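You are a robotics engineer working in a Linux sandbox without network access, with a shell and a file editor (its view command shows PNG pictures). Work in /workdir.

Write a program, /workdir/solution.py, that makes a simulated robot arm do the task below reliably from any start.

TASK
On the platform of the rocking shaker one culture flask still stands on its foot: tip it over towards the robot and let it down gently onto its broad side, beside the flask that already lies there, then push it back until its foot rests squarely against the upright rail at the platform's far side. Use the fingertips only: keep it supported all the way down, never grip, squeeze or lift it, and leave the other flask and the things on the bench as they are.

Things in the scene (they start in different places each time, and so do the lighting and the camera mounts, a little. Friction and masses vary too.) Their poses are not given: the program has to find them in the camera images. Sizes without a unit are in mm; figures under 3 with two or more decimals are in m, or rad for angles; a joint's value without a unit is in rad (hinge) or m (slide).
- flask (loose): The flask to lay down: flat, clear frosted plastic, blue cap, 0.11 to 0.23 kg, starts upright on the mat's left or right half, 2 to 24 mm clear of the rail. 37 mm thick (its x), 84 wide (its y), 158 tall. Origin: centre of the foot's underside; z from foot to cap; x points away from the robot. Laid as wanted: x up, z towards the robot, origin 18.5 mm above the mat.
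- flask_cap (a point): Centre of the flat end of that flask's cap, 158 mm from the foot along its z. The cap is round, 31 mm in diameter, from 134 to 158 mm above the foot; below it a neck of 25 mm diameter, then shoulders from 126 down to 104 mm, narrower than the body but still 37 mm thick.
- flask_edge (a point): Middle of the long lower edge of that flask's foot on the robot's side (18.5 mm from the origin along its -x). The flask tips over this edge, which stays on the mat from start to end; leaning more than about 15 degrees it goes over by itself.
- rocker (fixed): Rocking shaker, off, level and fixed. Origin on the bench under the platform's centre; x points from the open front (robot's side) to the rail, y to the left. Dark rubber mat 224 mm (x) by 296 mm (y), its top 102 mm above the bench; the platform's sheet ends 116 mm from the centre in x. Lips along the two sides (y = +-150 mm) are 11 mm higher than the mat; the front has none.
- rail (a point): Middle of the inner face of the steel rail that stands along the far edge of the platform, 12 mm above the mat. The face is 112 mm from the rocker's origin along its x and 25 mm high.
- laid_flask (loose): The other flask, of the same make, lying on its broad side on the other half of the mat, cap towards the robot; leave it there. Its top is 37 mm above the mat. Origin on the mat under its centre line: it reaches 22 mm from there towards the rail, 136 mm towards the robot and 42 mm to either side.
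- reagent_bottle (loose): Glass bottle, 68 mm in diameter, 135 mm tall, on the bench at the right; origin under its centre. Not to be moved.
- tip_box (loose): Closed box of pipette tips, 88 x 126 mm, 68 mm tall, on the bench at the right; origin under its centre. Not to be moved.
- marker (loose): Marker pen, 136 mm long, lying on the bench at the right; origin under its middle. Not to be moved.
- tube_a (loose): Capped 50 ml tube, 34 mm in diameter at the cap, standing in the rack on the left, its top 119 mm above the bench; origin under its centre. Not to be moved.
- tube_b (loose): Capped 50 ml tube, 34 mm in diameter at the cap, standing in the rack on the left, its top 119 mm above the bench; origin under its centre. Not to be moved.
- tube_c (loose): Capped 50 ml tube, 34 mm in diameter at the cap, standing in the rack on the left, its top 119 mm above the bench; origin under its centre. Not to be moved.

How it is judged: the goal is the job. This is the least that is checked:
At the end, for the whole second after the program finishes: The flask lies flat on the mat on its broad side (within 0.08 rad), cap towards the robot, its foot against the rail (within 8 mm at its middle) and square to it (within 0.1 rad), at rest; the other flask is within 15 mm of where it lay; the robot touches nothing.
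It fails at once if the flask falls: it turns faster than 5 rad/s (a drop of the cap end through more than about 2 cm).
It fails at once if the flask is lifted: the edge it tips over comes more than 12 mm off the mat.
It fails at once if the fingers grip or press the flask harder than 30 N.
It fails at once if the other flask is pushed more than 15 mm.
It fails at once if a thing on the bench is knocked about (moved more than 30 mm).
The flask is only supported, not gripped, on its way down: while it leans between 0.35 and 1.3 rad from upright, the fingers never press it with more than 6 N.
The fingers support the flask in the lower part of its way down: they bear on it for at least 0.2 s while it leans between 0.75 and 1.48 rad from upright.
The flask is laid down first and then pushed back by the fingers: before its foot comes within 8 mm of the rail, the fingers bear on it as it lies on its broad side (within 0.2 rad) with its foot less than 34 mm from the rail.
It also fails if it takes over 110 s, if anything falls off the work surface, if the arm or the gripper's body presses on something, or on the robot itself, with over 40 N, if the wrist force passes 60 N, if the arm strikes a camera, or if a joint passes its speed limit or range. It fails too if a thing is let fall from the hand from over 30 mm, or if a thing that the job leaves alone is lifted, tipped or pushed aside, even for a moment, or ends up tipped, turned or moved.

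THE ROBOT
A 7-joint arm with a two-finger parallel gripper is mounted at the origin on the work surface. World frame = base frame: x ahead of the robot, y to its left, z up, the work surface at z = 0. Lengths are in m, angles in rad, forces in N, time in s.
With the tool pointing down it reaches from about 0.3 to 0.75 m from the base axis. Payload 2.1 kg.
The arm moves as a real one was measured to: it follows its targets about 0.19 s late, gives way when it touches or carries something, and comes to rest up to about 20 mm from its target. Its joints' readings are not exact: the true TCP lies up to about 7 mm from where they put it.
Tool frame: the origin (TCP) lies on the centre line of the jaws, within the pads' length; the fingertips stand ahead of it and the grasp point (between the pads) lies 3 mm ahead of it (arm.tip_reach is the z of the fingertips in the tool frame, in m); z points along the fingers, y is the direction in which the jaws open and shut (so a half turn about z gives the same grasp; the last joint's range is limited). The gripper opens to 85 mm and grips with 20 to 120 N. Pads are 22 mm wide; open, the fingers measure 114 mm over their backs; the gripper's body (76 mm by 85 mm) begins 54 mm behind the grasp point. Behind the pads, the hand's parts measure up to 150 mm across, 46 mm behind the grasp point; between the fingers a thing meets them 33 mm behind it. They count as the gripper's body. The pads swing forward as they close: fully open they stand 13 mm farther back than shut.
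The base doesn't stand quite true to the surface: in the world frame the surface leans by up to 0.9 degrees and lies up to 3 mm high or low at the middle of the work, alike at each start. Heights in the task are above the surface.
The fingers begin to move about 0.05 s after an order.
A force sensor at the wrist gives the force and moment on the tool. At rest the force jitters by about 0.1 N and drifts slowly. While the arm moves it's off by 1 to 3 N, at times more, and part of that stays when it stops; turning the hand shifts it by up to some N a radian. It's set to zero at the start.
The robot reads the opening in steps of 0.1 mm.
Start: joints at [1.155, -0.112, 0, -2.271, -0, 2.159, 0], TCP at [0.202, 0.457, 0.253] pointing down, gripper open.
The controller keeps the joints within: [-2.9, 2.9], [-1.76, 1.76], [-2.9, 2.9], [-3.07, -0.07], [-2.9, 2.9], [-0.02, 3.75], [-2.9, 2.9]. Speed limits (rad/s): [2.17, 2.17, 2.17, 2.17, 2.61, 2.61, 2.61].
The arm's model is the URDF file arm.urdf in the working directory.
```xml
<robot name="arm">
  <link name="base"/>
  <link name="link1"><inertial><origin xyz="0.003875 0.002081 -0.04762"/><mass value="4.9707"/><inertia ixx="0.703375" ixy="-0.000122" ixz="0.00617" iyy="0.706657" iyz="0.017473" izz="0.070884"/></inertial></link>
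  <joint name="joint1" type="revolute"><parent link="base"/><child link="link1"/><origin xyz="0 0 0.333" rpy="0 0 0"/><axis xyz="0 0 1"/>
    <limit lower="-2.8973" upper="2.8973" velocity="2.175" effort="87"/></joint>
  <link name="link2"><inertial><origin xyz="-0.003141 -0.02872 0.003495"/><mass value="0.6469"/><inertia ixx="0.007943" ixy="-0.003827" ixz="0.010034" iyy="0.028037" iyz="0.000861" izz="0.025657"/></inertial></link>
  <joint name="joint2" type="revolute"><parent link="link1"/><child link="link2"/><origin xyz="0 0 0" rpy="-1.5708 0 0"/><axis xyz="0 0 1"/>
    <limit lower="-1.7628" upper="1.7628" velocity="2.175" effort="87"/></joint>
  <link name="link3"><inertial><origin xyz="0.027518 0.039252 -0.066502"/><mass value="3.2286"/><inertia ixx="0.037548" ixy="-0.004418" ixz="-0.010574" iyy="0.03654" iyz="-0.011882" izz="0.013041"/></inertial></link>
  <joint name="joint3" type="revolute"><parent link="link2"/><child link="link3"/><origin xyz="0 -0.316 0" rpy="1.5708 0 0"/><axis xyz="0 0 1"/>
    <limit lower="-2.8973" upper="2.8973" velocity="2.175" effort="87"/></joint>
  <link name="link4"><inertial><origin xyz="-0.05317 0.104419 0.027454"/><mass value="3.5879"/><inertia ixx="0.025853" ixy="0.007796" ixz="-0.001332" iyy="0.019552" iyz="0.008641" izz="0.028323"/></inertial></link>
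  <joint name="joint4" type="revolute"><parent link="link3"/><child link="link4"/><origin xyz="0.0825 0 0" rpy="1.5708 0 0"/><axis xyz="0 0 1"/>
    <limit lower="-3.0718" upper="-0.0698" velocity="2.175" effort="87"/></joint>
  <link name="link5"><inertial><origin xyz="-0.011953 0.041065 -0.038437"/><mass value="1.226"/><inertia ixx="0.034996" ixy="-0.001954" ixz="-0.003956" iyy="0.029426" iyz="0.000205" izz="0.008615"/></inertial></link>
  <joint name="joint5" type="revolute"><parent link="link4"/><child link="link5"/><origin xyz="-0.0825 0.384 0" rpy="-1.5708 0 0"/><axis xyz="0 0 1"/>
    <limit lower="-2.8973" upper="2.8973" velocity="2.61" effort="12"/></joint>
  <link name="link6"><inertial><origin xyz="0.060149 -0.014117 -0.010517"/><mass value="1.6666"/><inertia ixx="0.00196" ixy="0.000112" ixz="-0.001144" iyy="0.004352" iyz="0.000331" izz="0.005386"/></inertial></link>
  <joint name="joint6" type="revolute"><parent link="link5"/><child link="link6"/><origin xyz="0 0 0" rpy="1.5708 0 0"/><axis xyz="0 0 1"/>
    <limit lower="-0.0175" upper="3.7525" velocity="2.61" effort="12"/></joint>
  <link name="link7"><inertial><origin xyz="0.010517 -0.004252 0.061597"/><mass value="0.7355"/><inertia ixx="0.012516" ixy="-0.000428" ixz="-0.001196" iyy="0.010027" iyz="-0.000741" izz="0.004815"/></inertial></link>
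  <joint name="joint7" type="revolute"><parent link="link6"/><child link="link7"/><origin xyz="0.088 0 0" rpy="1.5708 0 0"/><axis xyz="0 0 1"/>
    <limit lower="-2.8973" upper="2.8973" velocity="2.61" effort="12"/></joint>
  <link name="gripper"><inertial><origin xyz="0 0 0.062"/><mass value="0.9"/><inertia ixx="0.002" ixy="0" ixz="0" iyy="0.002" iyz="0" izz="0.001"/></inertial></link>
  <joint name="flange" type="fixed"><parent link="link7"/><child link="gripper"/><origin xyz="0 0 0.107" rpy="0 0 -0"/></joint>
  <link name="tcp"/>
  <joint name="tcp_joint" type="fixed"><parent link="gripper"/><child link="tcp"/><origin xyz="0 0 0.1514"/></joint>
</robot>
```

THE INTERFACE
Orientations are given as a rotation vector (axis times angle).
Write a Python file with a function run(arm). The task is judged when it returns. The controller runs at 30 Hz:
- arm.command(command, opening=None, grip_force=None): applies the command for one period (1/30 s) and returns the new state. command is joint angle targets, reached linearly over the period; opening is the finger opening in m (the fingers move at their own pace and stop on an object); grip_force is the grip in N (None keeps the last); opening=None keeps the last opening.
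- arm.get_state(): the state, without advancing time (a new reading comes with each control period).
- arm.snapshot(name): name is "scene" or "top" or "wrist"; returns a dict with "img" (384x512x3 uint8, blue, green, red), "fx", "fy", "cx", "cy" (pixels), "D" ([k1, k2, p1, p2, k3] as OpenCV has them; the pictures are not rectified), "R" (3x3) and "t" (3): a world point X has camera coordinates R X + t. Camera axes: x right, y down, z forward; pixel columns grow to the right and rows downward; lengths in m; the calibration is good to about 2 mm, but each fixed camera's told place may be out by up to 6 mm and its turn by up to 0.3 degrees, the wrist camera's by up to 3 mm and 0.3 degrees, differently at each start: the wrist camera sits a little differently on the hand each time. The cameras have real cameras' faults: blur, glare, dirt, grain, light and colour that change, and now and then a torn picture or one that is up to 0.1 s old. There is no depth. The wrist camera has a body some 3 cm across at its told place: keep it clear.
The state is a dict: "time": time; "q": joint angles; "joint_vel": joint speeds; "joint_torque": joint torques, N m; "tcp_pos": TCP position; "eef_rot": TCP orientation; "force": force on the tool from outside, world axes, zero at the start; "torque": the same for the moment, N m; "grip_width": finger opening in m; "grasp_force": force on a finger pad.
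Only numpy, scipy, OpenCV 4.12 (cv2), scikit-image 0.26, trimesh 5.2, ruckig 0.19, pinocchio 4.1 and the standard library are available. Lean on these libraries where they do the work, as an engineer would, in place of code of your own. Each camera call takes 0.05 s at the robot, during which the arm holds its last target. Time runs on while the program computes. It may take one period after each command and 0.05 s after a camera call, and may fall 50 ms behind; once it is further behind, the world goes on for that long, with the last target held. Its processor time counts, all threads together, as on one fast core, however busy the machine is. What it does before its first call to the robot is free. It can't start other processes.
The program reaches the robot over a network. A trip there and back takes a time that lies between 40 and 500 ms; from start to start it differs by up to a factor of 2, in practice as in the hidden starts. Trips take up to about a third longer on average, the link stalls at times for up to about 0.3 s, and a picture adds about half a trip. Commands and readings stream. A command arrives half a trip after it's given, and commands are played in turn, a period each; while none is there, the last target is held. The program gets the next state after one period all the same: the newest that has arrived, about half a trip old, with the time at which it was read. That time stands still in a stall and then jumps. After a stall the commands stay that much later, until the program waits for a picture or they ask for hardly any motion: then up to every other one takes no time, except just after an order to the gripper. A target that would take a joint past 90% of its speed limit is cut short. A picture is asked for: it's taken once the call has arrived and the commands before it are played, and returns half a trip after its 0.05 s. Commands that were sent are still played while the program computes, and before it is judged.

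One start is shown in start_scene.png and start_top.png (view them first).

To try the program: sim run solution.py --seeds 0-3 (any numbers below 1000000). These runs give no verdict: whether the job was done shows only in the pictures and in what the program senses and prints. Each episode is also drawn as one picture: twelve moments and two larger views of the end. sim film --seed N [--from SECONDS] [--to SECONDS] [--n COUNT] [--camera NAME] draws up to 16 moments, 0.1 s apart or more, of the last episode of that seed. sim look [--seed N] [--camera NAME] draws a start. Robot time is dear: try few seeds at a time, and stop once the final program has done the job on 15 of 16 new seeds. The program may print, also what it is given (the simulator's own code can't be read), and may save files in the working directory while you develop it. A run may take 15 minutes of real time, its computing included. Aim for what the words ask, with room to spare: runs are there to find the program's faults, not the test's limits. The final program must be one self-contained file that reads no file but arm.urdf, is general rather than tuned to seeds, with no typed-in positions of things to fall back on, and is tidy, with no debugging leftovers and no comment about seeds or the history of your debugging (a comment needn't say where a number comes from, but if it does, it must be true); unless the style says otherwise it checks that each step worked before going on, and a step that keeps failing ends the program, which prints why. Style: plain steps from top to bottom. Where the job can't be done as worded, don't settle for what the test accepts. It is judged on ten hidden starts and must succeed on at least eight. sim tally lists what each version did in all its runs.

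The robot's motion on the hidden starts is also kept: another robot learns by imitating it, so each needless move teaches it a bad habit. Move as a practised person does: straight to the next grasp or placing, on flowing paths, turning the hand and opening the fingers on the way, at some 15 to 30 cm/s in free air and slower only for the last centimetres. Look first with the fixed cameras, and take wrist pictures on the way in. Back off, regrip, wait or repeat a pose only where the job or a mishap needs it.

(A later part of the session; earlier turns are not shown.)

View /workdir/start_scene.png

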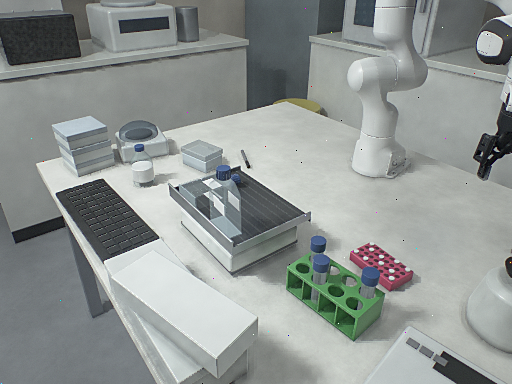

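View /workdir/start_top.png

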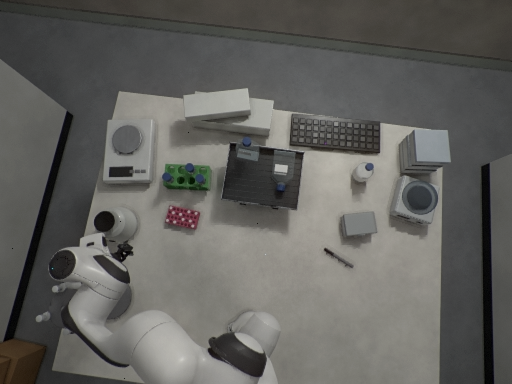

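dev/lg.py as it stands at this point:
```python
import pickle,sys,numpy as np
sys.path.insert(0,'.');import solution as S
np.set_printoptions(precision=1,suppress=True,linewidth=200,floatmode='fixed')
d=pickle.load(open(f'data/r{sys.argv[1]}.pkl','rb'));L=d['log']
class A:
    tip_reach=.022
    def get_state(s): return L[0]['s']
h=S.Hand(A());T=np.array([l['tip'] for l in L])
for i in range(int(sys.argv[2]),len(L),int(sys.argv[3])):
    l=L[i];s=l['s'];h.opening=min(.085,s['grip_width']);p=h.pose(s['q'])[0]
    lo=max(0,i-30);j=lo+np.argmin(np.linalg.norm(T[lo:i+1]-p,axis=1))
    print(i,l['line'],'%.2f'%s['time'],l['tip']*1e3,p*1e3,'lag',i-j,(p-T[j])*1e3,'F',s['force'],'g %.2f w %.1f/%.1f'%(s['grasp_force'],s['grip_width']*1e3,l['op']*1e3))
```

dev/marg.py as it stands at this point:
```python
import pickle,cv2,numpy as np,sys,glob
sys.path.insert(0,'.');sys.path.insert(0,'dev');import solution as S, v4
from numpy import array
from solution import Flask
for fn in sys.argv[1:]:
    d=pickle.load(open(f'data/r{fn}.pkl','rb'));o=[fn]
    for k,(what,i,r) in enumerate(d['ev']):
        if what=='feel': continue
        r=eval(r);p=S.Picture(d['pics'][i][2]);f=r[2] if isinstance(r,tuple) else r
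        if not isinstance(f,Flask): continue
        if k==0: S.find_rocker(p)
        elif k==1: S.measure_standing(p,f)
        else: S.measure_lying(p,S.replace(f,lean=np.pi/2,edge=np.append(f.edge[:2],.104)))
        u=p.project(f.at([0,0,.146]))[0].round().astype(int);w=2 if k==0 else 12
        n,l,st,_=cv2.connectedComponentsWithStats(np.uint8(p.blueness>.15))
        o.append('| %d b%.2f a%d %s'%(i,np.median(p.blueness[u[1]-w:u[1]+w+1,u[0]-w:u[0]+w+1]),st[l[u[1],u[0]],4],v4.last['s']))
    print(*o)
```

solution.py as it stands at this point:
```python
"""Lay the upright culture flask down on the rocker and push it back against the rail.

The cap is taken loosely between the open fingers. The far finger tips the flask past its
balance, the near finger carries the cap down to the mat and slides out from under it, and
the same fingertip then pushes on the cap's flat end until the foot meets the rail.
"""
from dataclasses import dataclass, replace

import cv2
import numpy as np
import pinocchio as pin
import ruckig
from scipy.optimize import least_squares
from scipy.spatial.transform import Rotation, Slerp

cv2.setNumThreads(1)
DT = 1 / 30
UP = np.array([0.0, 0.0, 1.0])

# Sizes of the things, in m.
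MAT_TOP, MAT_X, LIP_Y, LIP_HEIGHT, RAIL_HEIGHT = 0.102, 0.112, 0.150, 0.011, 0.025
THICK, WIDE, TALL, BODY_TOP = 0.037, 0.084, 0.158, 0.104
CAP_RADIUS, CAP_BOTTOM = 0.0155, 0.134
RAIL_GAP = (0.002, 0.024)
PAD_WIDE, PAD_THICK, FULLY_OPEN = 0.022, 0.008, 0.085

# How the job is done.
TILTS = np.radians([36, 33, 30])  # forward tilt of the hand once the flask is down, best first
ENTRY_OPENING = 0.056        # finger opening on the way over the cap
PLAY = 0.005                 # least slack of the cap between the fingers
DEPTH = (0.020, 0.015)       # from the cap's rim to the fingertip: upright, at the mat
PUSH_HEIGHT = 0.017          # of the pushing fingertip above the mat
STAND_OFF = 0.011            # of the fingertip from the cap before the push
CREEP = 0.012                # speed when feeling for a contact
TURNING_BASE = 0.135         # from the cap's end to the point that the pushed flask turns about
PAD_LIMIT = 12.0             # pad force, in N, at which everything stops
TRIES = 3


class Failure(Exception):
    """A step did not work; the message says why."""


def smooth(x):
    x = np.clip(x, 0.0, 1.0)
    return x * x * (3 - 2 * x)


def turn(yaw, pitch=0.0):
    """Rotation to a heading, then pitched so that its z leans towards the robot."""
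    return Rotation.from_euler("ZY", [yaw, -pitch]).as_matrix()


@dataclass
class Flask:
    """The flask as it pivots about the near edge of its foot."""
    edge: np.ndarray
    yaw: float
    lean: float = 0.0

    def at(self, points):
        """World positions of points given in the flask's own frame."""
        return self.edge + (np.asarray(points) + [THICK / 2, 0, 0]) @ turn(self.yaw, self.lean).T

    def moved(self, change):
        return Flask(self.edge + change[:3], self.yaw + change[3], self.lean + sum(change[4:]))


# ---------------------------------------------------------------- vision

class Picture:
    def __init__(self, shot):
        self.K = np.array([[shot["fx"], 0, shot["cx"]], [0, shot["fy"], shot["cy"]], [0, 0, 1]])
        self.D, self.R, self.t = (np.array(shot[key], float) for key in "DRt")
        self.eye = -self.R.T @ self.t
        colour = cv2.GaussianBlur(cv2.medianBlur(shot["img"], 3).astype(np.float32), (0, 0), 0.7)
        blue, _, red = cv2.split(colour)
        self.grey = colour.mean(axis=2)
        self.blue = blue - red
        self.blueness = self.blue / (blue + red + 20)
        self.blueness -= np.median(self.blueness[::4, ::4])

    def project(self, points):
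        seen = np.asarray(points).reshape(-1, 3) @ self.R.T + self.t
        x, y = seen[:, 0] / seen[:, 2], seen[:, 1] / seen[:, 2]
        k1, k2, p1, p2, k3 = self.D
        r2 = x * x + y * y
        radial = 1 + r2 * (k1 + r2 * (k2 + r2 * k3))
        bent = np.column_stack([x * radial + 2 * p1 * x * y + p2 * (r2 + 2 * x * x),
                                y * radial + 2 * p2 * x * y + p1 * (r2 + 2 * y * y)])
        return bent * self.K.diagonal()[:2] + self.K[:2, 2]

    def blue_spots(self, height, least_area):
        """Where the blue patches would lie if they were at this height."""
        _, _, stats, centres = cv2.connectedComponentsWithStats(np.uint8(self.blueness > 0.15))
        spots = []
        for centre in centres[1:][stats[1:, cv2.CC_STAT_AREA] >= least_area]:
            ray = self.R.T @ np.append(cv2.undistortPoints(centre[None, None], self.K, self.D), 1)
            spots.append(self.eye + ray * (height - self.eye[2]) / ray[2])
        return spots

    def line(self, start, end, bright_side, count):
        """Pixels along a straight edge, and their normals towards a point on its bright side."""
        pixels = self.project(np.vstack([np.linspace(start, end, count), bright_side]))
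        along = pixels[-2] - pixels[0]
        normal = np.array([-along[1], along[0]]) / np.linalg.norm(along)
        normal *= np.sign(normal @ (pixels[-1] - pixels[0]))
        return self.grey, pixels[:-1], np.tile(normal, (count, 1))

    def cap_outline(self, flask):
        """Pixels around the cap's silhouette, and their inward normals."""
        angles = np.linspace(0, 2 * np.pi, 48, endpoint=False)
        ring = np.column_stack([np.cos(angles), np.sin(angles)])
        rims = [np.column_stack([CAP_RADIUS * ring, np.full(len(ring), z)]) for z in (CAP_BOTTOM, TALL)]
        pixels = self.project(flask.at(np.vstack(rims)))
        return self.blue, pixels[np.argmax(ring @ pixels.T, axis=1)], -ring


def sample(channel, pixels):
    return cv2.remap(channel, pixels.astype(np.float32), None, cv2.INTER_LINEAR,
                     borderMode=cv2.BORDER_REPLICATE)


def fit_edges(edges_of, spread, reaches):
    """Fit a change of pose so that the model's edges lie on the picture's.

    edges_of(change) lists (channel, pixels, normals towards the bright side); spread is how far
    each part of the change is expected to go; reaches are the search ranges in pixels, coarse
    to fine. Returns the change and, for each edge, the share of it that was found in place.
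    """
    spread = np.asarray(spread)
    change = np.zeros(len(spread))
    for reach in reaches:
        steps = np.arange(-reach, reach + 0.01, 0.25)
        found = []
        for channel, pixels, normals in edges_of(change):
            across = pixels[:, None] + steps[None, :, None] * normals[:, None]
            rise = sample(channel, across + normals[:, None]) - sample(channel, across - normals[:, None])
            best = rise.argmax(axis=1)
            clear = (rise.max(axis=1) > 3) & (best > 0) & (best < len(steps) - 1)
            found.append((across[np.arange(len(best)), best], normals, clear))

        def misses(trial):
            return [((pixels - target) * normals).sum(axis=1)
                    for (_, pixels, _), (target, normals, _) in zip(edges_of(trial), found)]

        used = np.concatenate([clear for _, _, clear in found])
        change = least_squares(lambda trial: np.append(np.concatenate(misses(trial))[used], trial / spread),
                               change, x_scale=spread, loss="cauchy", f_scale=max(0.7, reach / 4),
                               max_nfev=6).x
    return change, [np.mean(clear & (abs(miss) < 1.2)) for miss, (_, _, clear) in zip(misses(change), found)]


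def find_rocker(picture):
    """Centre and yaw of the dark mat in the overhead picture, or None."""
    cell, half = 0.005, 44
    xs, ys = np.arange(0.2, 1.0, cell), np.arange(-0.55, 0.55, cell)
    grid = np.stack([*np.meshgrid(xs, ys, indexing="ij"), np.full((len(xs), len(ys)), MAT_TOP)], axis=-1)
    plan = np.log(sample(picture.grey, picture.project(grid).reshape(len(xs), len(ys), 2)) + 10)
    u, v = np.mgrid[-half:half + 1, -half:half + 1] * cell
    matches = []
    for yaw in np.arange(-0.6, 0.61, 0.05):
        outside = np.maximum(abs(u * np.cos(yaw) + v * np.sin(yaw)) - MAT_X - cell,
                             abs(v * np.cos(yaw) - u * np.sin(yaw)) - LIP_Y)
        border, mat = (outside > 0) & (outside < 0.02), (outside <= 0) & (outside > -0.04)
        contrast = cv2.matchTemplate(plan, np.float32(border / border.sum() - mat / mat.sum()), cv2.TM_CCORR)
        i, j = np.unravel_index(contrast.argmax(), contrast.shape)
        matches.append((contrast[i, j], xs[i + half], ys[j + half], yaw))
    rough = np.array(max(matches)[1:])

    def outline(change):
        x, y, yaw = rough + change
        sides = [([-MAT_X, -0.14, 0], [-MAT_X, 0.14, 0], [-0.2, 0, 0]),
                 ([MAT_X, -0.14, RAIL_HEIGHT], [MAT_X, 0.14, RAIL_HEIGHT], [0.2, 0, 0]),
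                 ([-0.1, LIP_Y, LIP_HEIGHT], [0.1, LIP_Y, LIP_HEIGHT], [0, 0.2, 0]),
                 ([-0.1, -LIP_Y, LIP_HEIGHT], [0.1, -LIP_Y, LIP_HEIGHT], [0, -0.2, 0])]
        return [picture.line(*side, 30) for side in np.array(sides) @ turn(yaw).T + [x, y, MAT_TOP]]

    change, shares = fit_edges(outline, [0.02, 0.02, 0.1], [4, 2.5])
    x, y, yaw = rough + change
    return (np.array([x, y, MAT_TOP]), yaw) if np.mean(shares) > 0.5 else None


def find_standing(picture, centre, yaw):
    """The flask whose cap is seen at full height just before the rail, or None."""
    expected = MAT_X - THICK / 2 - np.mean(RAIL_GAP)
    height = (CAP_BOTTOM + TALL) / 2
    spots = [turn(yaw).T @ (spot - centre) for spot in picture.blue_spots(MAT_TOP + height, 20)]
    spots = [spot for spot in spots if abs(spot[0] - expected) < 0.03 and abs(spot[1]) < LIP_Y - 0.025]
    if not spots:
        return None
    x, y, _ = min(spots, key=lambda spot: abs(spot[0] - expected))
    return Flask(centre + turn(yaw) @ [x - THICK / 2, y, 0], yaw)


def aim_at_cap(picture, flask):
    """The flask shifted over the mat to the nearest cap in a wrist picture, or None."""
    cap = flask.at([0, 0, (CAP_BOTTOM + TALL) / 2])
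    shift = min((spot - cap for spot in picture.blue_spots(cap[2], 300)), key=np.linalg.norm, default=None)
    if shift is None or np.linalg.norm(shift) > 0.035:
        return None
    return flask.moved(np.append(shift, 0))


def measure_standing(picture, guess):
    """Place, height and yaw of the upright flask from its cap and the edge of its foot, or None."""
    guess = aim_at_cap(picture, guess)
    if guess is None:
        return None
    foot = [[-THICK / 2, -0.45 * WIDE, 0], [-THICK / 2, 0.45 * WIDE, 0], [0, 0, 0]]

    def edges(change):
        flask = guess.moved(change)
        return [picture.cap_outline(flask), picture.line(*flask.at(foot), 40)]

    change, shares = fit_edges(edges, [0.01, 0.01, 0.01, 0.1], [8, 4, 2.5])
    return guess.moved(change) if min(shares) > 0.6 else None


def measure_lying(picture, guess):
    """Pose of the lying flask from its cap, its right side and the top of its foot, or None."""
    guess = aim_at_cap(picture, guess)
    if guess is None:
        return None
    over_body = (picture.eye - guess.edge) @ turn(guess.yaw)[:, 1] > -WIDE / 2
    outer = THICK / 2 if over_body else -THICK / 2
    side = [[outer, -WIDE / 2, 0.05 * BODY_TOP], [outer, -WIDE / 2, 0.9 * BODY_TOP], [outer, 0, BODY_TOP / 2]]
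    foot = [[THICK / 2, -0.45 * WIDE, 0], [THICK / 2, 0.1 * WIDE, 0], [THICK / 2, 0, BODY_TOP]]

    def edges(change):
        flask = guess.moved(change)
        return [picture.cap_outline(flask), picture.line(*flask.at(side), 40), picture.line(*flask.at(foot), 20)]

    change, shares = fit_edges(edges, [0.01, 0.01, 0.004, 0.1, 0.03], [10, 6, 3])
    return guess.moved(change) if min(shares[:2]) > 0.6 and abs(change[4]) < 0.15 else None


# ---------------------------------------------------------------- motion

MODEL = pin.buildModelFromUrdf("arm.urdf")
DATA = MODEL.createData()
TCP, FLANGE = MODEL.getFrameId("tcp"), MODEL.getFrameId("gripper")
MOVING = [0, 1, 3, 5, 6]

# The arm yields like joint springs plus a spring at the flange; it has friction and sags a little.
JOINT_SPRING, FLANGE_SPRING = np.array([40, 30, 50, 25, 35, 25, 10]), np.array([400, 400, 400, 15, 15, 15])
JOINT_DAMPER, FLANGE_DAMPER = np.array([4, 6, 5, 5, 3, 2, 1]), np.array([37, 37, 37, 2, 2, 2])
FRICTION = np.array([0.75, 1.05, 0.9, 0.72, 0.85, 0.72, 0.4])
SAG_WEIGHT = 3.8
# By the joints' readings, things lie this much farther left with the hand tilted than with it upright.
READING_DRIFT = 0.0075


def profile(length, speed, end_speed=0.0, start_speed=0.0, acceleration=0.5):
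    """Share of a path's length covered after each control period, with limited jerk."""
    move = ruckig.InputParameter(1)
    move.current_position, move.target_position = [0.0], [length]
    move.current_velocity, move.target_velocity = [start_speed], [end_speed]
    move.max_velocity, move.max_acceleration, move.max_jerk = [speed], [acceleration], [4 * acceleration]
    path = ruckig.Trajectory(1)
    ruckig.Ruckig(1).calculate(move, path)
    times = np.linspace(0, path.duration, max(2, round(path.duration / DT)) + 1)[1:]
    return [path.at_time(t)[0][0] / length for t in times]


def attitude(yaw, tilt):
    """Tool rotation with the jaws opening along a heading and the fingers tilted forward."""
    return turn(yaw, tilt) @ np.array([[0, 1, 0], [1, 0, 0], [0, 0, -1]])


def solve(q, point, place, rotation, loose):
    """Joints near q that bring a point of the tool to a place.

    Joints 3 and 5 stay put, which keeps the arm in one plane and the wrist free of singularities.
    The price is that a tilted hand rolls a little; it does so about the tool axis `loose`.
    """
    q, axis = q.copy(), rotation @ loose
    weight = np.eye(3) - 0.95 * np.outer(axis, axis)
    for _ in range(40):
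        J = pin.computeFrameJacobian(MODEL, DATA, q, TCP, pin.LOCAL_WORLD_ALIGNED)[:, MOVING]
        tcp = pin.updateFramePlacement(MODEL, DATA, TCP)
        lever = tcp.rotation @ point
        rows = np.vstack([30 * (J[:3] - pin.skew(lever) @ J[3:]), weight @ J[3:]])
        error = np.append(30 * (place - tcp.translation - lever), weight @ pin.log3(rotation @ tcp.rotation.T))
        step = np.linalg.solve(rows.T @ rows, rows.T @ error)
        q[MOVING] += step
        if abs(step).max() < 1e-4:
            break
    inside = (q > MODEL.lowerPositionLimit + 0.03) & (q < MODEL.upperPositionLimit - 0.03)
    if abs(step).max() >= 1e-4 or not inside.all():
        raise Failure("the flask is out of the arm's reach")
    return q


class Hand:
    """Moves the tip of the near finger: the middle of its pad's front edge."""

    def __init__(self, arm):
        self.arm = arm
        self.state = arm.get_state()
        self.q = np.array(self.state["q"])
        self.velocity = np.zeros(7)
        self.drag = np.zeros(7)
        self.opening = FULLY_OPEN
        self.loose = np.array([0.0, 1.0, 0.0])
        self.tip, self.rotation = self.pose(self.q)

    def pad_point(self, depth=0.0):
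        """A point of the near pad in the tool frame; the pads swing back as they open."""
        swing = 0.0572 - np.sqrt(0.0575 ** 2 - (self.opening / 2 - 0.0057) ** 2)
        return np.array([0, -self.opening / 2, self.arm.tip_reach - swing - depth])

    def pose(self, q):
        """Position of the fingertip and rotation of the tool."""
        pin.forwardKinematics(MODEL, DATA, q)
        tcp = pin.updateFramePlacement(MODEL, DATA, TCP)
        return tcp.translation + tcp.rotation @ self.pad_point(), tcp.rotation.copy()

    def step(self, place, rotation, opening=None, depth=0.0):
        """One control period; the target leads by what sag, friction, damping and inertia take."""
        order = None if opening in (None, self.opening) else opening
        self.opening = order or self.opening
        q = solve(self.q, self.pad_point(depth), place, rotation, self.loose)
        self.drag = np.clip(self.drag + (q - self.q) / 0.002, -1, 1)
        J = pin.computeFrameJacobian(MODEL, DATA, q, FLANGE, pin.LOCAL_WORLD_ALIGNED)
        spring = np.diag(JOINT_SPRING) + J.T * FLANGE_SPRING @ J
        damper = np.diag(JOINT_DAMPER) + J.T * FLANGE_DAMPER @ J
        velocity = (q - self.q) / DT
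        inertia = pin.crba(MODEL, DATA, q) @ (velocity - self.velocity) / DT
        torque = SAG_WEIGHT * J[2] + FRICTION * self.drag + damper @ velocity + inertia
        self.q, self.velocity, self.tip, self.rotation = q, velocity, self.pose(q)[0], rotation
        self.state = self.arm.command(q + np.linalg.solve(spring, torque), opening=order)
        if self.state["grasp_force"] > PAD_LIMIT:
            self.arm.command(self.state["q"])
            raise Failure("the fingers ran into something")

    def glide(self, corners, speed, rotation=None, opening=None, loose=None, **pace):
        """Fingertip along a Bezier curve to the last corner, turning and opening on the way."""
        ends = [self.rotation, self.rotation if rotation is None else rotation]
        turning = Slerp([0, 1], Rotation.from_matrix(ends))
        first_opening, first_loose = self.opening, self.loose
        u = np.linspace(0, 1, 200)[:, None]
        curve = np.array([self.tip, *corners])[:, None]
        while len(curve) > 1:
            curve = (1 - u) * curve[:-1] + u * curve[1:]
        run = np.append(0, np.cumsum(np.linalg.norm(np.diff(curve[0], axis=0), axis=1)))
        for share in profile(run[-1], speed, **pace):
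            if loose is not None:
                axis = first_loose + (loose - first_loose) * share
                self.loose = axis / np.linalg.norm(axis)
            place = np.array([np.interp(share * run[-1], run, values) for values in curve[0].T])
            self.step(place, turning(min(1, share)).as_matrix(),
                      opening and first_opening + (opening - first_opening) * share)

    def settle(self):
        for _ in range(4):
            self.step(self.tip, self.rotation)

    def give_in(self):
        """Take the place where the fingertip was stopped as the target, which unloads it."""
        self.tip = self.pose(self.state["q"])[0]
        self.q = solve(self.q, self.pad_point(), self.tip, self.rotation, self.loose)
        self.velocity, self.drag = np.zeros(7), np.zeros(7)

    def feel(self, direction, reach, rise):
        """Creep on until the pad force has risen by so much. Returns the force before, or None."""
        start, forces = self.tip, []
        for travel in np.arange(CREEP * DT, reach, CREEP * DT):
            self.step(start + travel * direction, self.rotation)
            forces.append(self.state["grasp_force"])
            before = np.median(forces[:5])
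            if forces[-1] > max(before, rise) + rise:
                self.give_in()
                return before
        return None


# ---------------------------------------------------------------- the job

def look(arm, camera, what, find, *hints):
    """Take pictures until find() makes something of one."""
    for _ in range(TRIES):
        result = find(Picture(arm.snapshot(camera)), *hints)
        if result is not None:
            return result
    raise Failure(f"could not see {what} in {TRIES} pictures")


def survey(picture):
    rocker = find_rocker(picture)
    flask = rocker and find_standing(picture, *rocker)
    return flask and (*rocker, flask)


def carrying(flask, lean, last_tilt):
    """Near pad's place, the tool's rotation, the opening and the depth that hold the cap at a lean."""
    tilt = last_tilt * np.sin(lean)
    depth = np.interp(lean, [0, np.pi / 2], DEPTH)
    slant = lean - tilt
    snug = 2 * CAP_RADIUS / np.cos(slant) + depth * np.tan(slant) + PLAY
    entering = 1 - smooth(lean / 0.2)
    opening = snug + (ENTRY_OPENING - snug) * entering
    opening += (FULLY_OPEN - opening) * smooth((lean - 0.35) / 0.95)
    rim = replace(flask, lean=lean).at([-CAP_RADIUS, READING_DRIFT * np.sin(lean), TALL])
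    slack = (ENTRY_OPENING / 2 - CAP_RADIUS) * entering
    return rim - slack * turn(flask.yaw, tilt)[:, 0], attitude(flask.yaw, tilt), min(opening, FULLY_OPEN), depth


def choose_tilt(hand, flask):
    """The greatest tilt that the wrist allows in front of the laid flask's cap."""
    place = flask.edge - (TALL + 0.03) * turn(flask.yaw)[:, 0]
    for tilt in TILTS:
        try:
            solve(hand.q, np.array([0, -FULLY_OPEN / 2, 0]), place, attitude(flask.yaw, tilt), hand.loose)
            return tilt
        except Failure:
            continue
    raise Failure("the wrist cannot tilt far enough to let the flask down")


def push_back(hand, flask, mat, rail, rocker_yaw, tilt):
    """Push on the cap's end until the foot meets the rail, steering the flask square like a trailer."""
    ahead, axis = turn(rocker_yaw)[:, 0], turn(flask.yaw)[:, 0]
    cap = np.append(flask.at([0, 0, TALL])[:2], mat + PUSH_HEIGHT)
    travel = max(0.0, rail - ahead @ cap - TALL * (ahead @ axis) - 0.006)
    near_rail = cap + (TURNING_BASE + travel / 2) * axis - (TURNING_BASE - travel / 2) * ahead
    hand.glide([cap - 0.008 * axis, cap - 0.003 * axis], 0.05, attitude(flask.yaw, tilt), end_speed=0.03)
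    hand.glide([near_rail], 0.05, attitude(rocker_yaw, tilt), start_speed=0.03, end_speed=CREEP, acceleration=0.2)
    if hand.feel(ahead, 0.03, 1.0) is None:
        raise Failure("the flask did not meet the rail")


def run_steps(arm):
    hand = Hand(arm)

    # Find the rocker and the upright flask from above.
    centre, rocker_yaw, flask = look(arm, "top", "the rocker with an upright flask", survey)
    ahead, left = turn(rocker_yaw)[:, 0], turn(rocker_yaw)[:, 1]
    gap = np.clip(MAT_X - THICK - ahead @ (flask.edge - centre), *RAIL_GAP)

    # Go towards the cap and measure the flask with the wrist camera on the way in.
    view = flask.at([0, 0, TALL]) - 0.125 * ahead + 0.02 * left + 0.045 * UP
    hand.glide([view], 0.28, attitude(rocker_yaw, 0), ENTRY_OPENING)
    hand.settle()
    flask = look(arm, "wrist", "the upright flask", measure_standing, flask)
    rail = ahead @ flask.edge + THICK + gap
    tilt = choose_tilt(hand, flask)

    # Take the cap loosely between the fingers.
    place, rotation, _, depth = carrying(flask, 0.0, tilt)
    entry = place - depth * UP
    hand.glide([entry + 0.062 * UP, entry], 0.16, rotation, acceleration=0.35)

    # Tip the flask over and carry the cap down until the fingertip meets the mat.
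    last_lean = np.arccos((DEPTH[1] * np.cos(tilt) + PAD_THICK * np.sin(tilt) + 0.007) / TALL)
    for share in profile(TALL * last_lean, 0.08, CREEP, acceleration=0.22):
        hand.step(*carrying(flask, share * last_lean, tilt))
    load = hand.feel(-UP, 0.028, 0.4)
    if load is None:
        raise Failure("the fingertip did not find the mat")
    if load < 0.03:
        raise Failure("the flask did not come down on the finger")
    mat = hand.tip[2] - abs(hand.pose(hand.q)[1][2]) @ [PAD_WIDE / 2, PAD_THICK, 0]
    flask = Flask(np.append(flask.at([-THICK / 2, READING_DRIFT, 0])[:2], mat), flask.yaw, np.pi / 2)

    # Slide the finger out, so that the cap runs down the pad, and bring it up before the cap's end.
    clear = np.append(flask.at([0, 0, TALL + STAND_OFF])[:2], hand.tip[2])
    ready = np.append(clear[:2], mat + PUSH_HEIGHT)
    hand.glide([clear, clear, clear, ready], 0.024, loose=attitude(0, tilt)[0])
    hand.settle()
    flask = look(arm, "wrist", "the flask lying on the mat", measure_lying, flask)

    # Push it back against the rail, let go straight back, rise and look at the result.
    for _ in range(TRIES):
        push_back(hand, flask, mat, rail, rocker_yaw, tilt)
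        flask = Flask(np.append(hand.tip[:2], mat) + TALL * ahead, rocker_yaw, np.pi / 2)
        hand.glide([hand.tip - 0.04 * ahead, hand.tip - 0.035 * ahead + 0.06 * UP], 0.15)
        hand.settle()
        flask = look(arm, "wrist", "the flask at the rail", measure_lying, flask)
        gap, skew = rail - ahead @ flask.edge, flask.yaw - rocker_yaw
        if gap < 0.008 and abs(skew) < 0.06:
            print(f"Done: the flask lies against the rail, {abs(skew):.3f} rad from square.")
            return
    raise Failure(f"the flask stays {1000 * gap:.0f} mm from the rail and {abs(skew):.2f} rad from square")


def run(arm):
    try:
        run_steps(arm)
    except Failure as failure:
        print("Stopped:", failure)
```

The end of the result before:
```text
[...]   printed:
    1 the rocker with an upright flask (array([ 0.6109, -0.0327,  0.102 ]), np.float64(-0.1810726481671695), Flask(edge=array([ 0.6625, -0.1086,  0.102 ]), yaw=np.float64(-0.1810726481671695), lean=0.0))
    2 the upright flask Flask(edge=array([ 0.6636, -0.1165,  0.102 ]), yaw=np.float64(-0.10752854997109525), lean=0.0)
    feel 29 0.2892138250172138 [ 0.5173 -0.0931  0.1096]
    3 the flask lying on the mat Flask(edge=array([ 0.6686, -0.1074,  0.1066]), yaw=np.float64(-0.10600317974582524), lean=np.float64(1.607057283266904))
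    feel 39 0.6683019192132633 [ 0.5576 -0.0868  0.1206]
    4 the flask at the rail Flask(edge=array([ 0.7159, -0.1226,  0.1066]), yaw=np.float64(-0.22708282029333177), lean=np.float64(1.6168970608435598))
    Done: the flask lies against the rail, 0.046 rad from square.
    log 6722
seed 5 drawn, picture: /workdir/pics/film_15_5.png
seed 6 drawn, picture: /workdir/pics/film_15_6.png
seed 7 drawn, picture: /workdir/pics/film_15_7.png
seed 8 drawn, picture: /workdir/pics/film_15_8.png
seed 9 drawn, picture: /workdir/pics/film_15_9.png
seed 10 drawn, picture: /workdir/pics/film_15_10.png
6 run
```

```bash
cd /workdir; python3 dev/marg.py 1913 7408 6008 7352 2055 6722; python3 - <<'E'
import pickle,cv2,numpy as np
P=lambda n,i:pickle.load(open(f'data/r{n}.pkl','rb'))['pics'][i][2]['img']
cv2.imwrite('pics/o.png',np.vstack([np.hstack([P('6008',i) for i in(1,2,3)]),np.hstack([P('2055',2),P('2055',3),P('4251',0)]),np.hstack([P('6722',2),P('6722',3),P('1913',3)])]))
E
python3 dev/lg.py 6722 318 4
```

View /workdir/pics/o.png

```text
1913 | 0 b0.27 a61 [0.83 0.13 1.   1.  ] | 1 b0.29 a1723 [0.92 1.  ] | 2 b0.27 a2603 [0.88 1.   1.  ] | 3 b0.29 a1448 [1.   0.98 1.  ]
7408 | 0 b0.32 a66 [0.97 0.5  1.   1.  ] | 1 b0.23 a1657 [0.96 1.  ] | 2 b0.22 a2405 [0.9  0.98 1.  ] | 3 b0.23 a1390 [0.88 1.   1.  ]
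6008 | 0 b0.25 a58 [0.6  0.73 1.   1.  ] | 1 b0.16 a964 [0.73 1.  ]
7352 | 0 b0.29 a65 [0.73 0.83 1.   1.  ] | 1 b0.28 a1743 [0.98 1.  ] | 2 b0.26 a2639 [1. 1. 1.] | 3 b0.27 a1424 [1. 1. 1.]
2055 | 0 b0.29 a55 [0.43 0.73 1.   1.  ] | 1 b0.24 a1584 [0.96 1.  ] | 2 b0.18 a1837 [1.   0.98 1.  ] | 3 b0.21 a1291 [0.96 1.   1.  ]
6722 | 0 b0.31 a74 [0.97 0.9  1.   1.  ] | 1 b0.25 a1683 [0.98 1.  ] | 2 b0.29 a2654 [0.94 1.   1.  ] | 3 b0.29 a1388 [0.96 1.   1.  ]
318 469 11.68 [496.4 -90.9 120.8] [501.6 -91.2 109.6] lag 19 [-0.0  0.3 -0.0] F [ 1.1 -0.9 -1.0] g 0.08 w 85.0/85.0
322 469 11.79 [496.4 -90.9 121.6] [498.7 -90.8 109.8] lag 19 [ 0.2  0.3 -0.2] F [ 1.4 -0.5 -1.3] g 0.01 w 85.0/85.0
326 470 11.89 [496.4 -90.9 121.6] [496.9 -90.6 111.0] lag 21 [-0.3  0.4  0.2] F [ 0.6 -1.0 -1.7] g 0.00 w 85.0/85.0
330 475 12.78 [497.2 -90.8 121.6] [496.3 -90.9 121.2] lag 11 [-0.1  0.0  0.0] F [ 1.4 -1.2 -1.1] g 0.00 w 85.0/85.0
334 475 12.88 [501.7 -90.3 121.6] [496.3 -90.9 121.2] lag 15 [-0.1 -0.0  0.0] F [ 1.3 -1.2 -0.8] g 0.00 w 85.0/85.0
338 475 12.96 [506.9 -90.2 121.6] [496.3 -90.9 121.2] lag 19 [-0.1  0.0  0.0] F [ 1.6 -1.1 -1.0] g 0.00 w 85.0/85.0
342 475 13.18 [511.0 -90.0 121.6] [496.4 -90.9 121.3] lag 23 [-0.0 -0.0  0.0] F [ 0.8 -0.9 -1.2] g 0.00 w 85.0/85.0
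346 475 13.27 [516.3 -89.5 121.6] [498.6 -91.2 121.6] lag 15 [ 0.6 -0.6  0.0] F [ 1.6 -0.9 -1.6] g 0.00 w 85.0/85.0
350 475 13.44 [522.8 -88.9 121.6] [505.4 -91.6 120.7] lag 13 [-0.4 -1.4 -0.9] F [ 0.9 -1.2 -0.9] g 0.00 w 85.0/85.0
354 475 13.56 [529.4 -88.2 121.6] [509.0 -90.9 120.2] lag 14 [ 0.2 -0.7 -1.4] F [ 0.3 -0.8 -0.2] g 0.76 w 85.0/85.0
358 475 13.70 [536.0 -87.6 121.6] [511.6 -90.0 120.2] lag 15 [-0.5 -0.1 -1.4] F [-0.6 -0.6 -0.7] g 0.69 w 85.0/85.0
362 475 13.81 [542.4 -87.0 121.6] [515.2 -89.3 120.3] lag 17 [ 0.3  0.4 -1.3] F [-0.7 -1.4 -1.0] g 0.65 w 85.0/85.0
366 475 13.90 [547.4 -86.5 121.6] [519.5 -88.7 120.3] lag 18 [-0.0  0.5 -1.2] F [ 0.3 -0.4 -1.2] g 0.65 w 85.0/85.0
370 475 14.10 [550.0 -86.2 121.6] [529.7 -87.7 120.4] lag 16 [ 0.3  0.6 -1.1] F [ 0.0 -1.0 -0.9] g 0.69 w 85.0/85.0
374 475 14.22 [551.6 -86.3 121.6] [536.0 -87.1 120.5] lag 16 [-0.0  0.5 -1.1] F [ 0.4 -1.3 -1.1] g 0.66 w 85.0/85.0
378 475 14.34 [553.1 -86.6 121.6] [541.6 -86.5 120.6] lag 17 [ 0.7  0.6 -1.0] F [ 0.5 -0.1 -0.3] g 0.66 w 85.0/85.0
382 475 14.49 [554.7 -86.9 121.6] [547.2 -86.0 120.6] lag 16 [-0.2  0.5 -0.9] F [ 0.1 -0.8 -1.0] g 0.67 w 85.0/85.0
386 475 14.62 [556.3 -87.2 121.6] [549.4 -85.7 120.7] lag 17 [-0.1  0.6 -0.9] F [ 0.2 -0.2 -1.3] g 0.70 w 85.0/85.0
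390 475 14.75 [557.9 -87.5 121.6] [550.5 -85.7 120.7] lag 18 [-0.2  0.4 -0.9] F [-0.5 -0.2 -0.6] g 0.71 w 85.0/85.0
394 475 14.89 [559.4 -87.7 121.6] [552.0 -86.0 120.7] lag 19 [ 0.1  0.4 -0.9] F [ 0.2 -0.5 -1.0] g 0.70 w 85.0/85.0
398 475 15.01 [561.0 -88.0 121.6] [553.4 -86.2 120.7] lag 20 [ 0.3  0.4 -0.8] F [-0.1 -0.5 -0.9] g 0.70 w 85.0/85.0
402 475 15.15 [562.6 -88.3 121.6] [555.1 -86.4 120.7] lag 19 [-0.0  0.5 -0.8] F [ 0.3 -0.7 -0.7] g 0.70 w 85.0/85.0
406 475 15.28 [564.2 -88.6 121.6] [556.6 -86.7 120.8] lag 19 [-0.1  0.6 -0.8] F [-0.5 -0.3 -0.9] g 0.70 w 85.0/85.0
410 475 15.41 [565.7 -88.9 121.6] [557.6 -86.8 120.6] lag 21 [ 0.1  0.6 -1.0] F [-2.6 -0.2  1.3] g 1.97 w 85.0/85.0
414 477 15.57 [557.3 -86.8 120.6] [557.7 -86.8 120.6] lag 2 [ 0.1 -0.0 -0.0] F [-4.2 -0.4  2.2] g 2.72 w 85.0/85.0
418 477 15.70 [553.6 -86.1 120.7] [557.8 -86.9 120.5] lag 6 [ 0.1 -0.0 -0.0] F [-5.8 -0.4  3.5] g 3.44 w 85.0/85.0
422 477 15.82 [542.9 -84.1 123.3] [557.8 -86.9 120.5] lag 10 [ 0.2 -0.0 -0.1] F [-7.3 -0.5  4.5] g 4.15 w 85.0/85.0
426 477 15.93 [530.0 -81.8 134.5] [557.9 -86.9 120.5] lag 14 [ 0.3 -0.0 -0.1] F [-8.8 -0.2  5.6] g 4.89 w 85.0/85.0
430 477 16.03 [523.8 -80.6 152.5] [557.4 -86.8 120.2] lag 16 [ 0.1 -0.0 -0.4] F [ 0.3 -0.7 -0.5] g 0.44 w 85.0/85.0
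434 477 16.24 [522.7 -80.4 168.8] [552.7 -86.1 120.3] lag 16 [-0.9  0.0 -0.5] F [ 3.1 -1.3 -0.7] g 0.00 w 85.0/85.0
438 477 16.36 [523.0 -80.5 178.0] [542.0 -84.4 122.6] lag 16 [-0.9 -0.2 -0.7] F [ 0.6 -1.3 -1.3] g 0.00 w 85.0/85.0
442 477 16.51 [523.2 -80.5 180.5] [528.1 -82.1 137.7] lag 15 [ 0.4 -0.8 -1.0] F [-0.1 -0.6 -1.4] g 0.00 w 85.0/85.0
446 478 16.64 [523.2 -80.5 180.6] [523.7 -81.4 158.2] lag 15 [ 0.5 -0.8  1.2] F [ 0.8 -0.5  0.4] g 0.00 w 85.0/85.0
```

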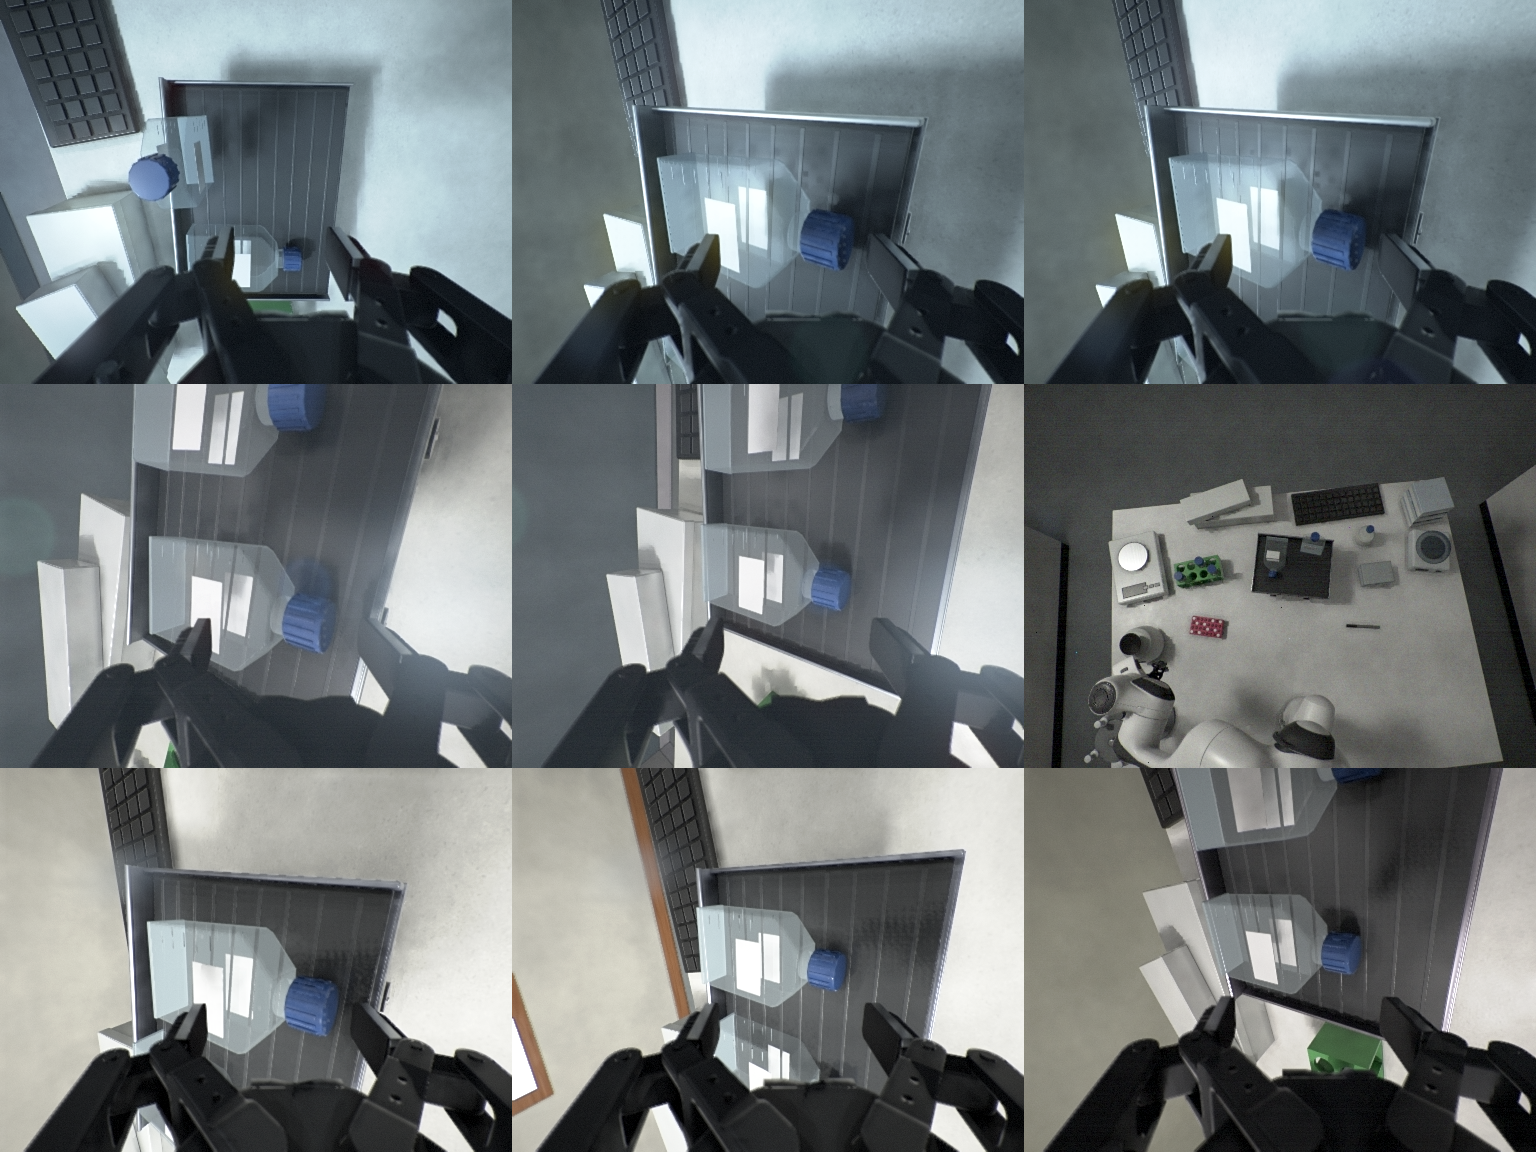

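```bash
cd /workdir; python3 - <<'E'
s=open('solution.py').read()
def rep(a,b):
    global s
    assert s.count(a)==1,a
    s=s.replace(a,b)
a=s.index("        blue, _, red = cv2.split(colour)");b=s.index("    def project")
s=s[:a]+'''        self.grey = colour.mean(axis=2)
        cast = np.median((colour[::4, ::4] + 5) / (self.grey[::4, ::4, None] + 5), axis=(0, 1))
        blue, green, red = cv2.split(colour / np.float32(cast))
        self.blue = blue - (green + red) / 2
        self.blueness = self.blue / (self.grey + 20)

'''+s[b:]
a=s.index("    def blue_spots");b=s.index("    def line")
s=s[:a]+'''    def find_cap(self, middle, yaw, half_x, half_y):
        """Centre of the bluest cap-sized patch in a level rectangle around middle, or None."""
        cell, margin = 0.002, 14
        steps = [np.arange(-n - margin, n + margin + 1) * cell for n in (round(half_x / cell), round(half_y / cell))]
        grid = middle + np.stack(np.meshgrid(*steps, indexing="ij"), axis=-1) @ turn(yaw)[:, :2].T
        plan = sample(self.blueness, self.project(grid).reshape(*grid.shape[:2], 2))
        patches = cv2.blur(plan, (9, 9))[margin:-margin, margin:-margin]
        peak, ground = patches.max(), np.median(plan)
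        if peak - ground < 0.08:
            return None
        i, j = np.unravel_index(patches.argmax(), patches.shape)
        near = np.s_[i:i + 2 * margin + 1, j:j + 2 * margin + 1]
        return grid[near][plan[near] > (peak + ground) / 2].mean(axis=0)

'''+s[b:]
a=s.index("def find_standing");b=s.index("def measure_standing")
s=s[:a]+'''def find_standing(picture, centre, yaw):
    """The flask whose cap is seen at full height just before the rail, or None."""
    middle = centre + turn(yaw) @ [MAT_X - THICK / 2 - np.mean(RAIL_GAP), 0, CAP_MIDDLE]
    cap = picture.find_cap(middle, yaw, 0.02, LIP_Y - WIDE / 2)
    return None if cap is None else Flask(cap - turn(yaw) @ [THICK / 2, 0, CAP_MIDDLE], yaw)


def aim_at_cap(picture, flask):
    """The flask shifted over the mat to where its cap is seen, or None."""
    expected = flask.at([0, 0, CAP_MIDDLE])
    cap = picture.find_cap(expected, flask.yaw, 0.025, 0.025)
    return None if cap is None else replace(flask, edge=flask.edge + cap - expected)


'''+s[b:]
rep("CAP_RADIUS, CAP_BOTTOM = 0.0155, 0.134","CAP_RADIUS, CAP_BOTTOM, CAP_MIDDLE = 0.0155, 0.134, 0.146")
rep("min(shares[:2]) > 0.6 and abs(change[4]) < 0.15","shares[0] > 0.6 and max(shares[1:]) > 0.6 and abs(change[4]) < 0.15")
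open('solution.py','w').write(s)
E
cat > dev/marg.py <<'E'
import pickle,cv2,numpy as np,sys,glob
sys.path.insert(0,'.');sys.path.insert(0,'dev');import solution as S, v4
from numpy import array
from solution import Flask
def ribs(p,c,yaw,z):
    X,Y=np.meshgrid(np.arange(-.1,.1,.0007),np.arange(-.135,.135,.002),indexing='ij');best=[]
    for a in np.arange(-.06,.06,.002):
        P=np.stack([X,Y,0*X],-1)@S.turn(yaw+a).T+[c[0],c[1],z]
        u=p.project(P).reshape(*X.shape,2);g=S.sample(p.grey,u);h=np.clip(g-cv2.GaussianBlur(g,(1,0),0,sigmaY=3),-4,4)
        h*=(u[...,1]>0)&(u[...,1]<235)
        best.append(((h.sum(1)**2).sum(),a))
    return max(best)[1]
for fn in sys.argv[1:]:
    d=pickle.load(open(f'data/r{fn}.pkl','rb'));P=[S.Picture(x[2]) for x in d['pics']];ev=d['ev']
    c,ry,f=S.survey(P[0]);o=[fn,'%.2f'%np.mean(v4.last['s']),'gap %.1f'%(1e3*(.075-S.turn(ry)[:,0]@(f.edge-c)))]
    def b(p,f): return 'b%.2f'%S.sample(cv2.blur(p.blueness,(5,5)),p.project(f.at([0,0,.146]))[None])[0,0]
    o.append(b(P[0],f));f1=S.measure_standing(P[1],f);c=c+f1.edge-f.edge;f=f1
    o+=['|',b(P[1],f),v4.last['s'],'rib %.3f e %.3f'%(ribs(P[1],c,ry,.104),f.yaw-ry)]
    g=S.measure_lying(P[2],Flask(f.edge*[1,1,0]+[0,.0075,.104],f.yaw,np.pi/2));r=ribs(P[2],c+[0,.01,0],ry,.106)
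    o+=['|',g and b(P[2],g),v4.last['s'],'rib %.3f e %.3f'%(r,g.yaw-ry-r)]
    if len(ev)>5:
        g=S.measure_lying(P[-1],Flask(np.append(ev[-2][2][:2],.104)+.158*S.turn(ry)[:,0],ry,np.pi/2));r=ribs(P[-1],c+[0,.01,0],ry,.106)
        o+=['|',b(P[-1],g),v4.last['s'],'rib %.3f true skew %.3f'%(r,g.yaw-ry-r)]
    print(*o)
E
python3 dev/marg.py 7200 0895 4251 9369 7455 1913 7408 6008 7352 2055 6722
```

```text
7200 0.83 gap 10.2 b0.46 | b0.42 [0.92 1.  ] rib -0.006 e 0.046 | b0.38 [1. 1. 1.] rib 0.058 e -0.000 | b0.38 [0.94 1.   1.  ] rib 0.004 true skew -0.007
0895 0.91 gap 12.0 b0.44 | b0.44 [0.94 1.  ] rib -0.010 e -0.028 | b0.39 [0.96 1.   1.  ] rib -0.034 e 0.007 | b0.41 [1.   0.92 1.  ] rib -0.008 true skew -0.005
4251 0.76 gap 17.9 b0.49 | b0.35 [0.96 1.  ] rib -0.040 e -0.115 | b0.25 [0.92 1.   1.  ] rib -0.046 e -0.055 | b0.31 [0.96 1.   1.  ] rib 0.006 true skew -0.022
9369 0.79 gap 12.0 b0.48 | b0.40 [0.88 1.  ] rib -0.020 e -0.098 | b0.38 [1. 1. 1.] rib -0.030 e -0.058 | b0.43 [0.98 1.   0.8 ] rib 0.006 true skew 0.004
7455 0.94 gap 7.3 b0.46 | b0.45 [0.94 1.  ] rib -0.012 e -0.088 | b0.39 [1. 1. 1.] rib -0.060 e -0.009 | b0.44 [1. 1. 1.] rib 0.010 true skew -0.022
1913 0.74 gap 18.2 b0.44 | b0.45 [0.92 1.  ] rib -0.016 e -0.122 | b0.42 [0.92 1.   1.  ] rib -0.040 e -0.067 | b0.44 [1.   0.98 1.  ] rib 0.000 true skew -0.020
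7408 0.87 gap 6.3 b0.50 | b0.37 [0.96 1.  ] rib -0.020 e -0.064 | b0.32 [0.81 1.   1.  ] rib -0.060 e 0.004 | b0.35 [0.9 1.  1. ] rib -0.002 true skew -0.014
6008 0.83 gap 9.3 b0.39 | b0.28 [0.83 1.  ] rib -0.014 e 0.067 | b0.39 [0.92 0.7  0.95] rib -0.018 e 0.152
7352 0.89 gap 9.0 b0.44 | b0.45 [0.98 1.  ] rib -0.026 e -0.032 | b0.41 [0.96 1.   1.  ] rib -0.024 e -0.016 | b0.39 [1. 1. 1.] rib -0.004 true skew -0.006
2055 0.79 gap 13.7 b0.46 | b0.39 [0.96 1.  ] rib 0.018 e 0.093 | b0.28 [0.98 0.98 1.  ] rib 0.008 e 0.088 | b0.33 [0.85 1.   1.  ] rib 0.006 true skew -0.042
6722 0.97 gap 10.9 b0.48 | b0.39 [0.98 1.  ] rib -0.008 e 0.073 | b0.45 [0.94 1.   1.  ] rib 0.052 e 0.023 | b0.45 [1. 1. 1.] rib 0.012 true skew -0.058
```

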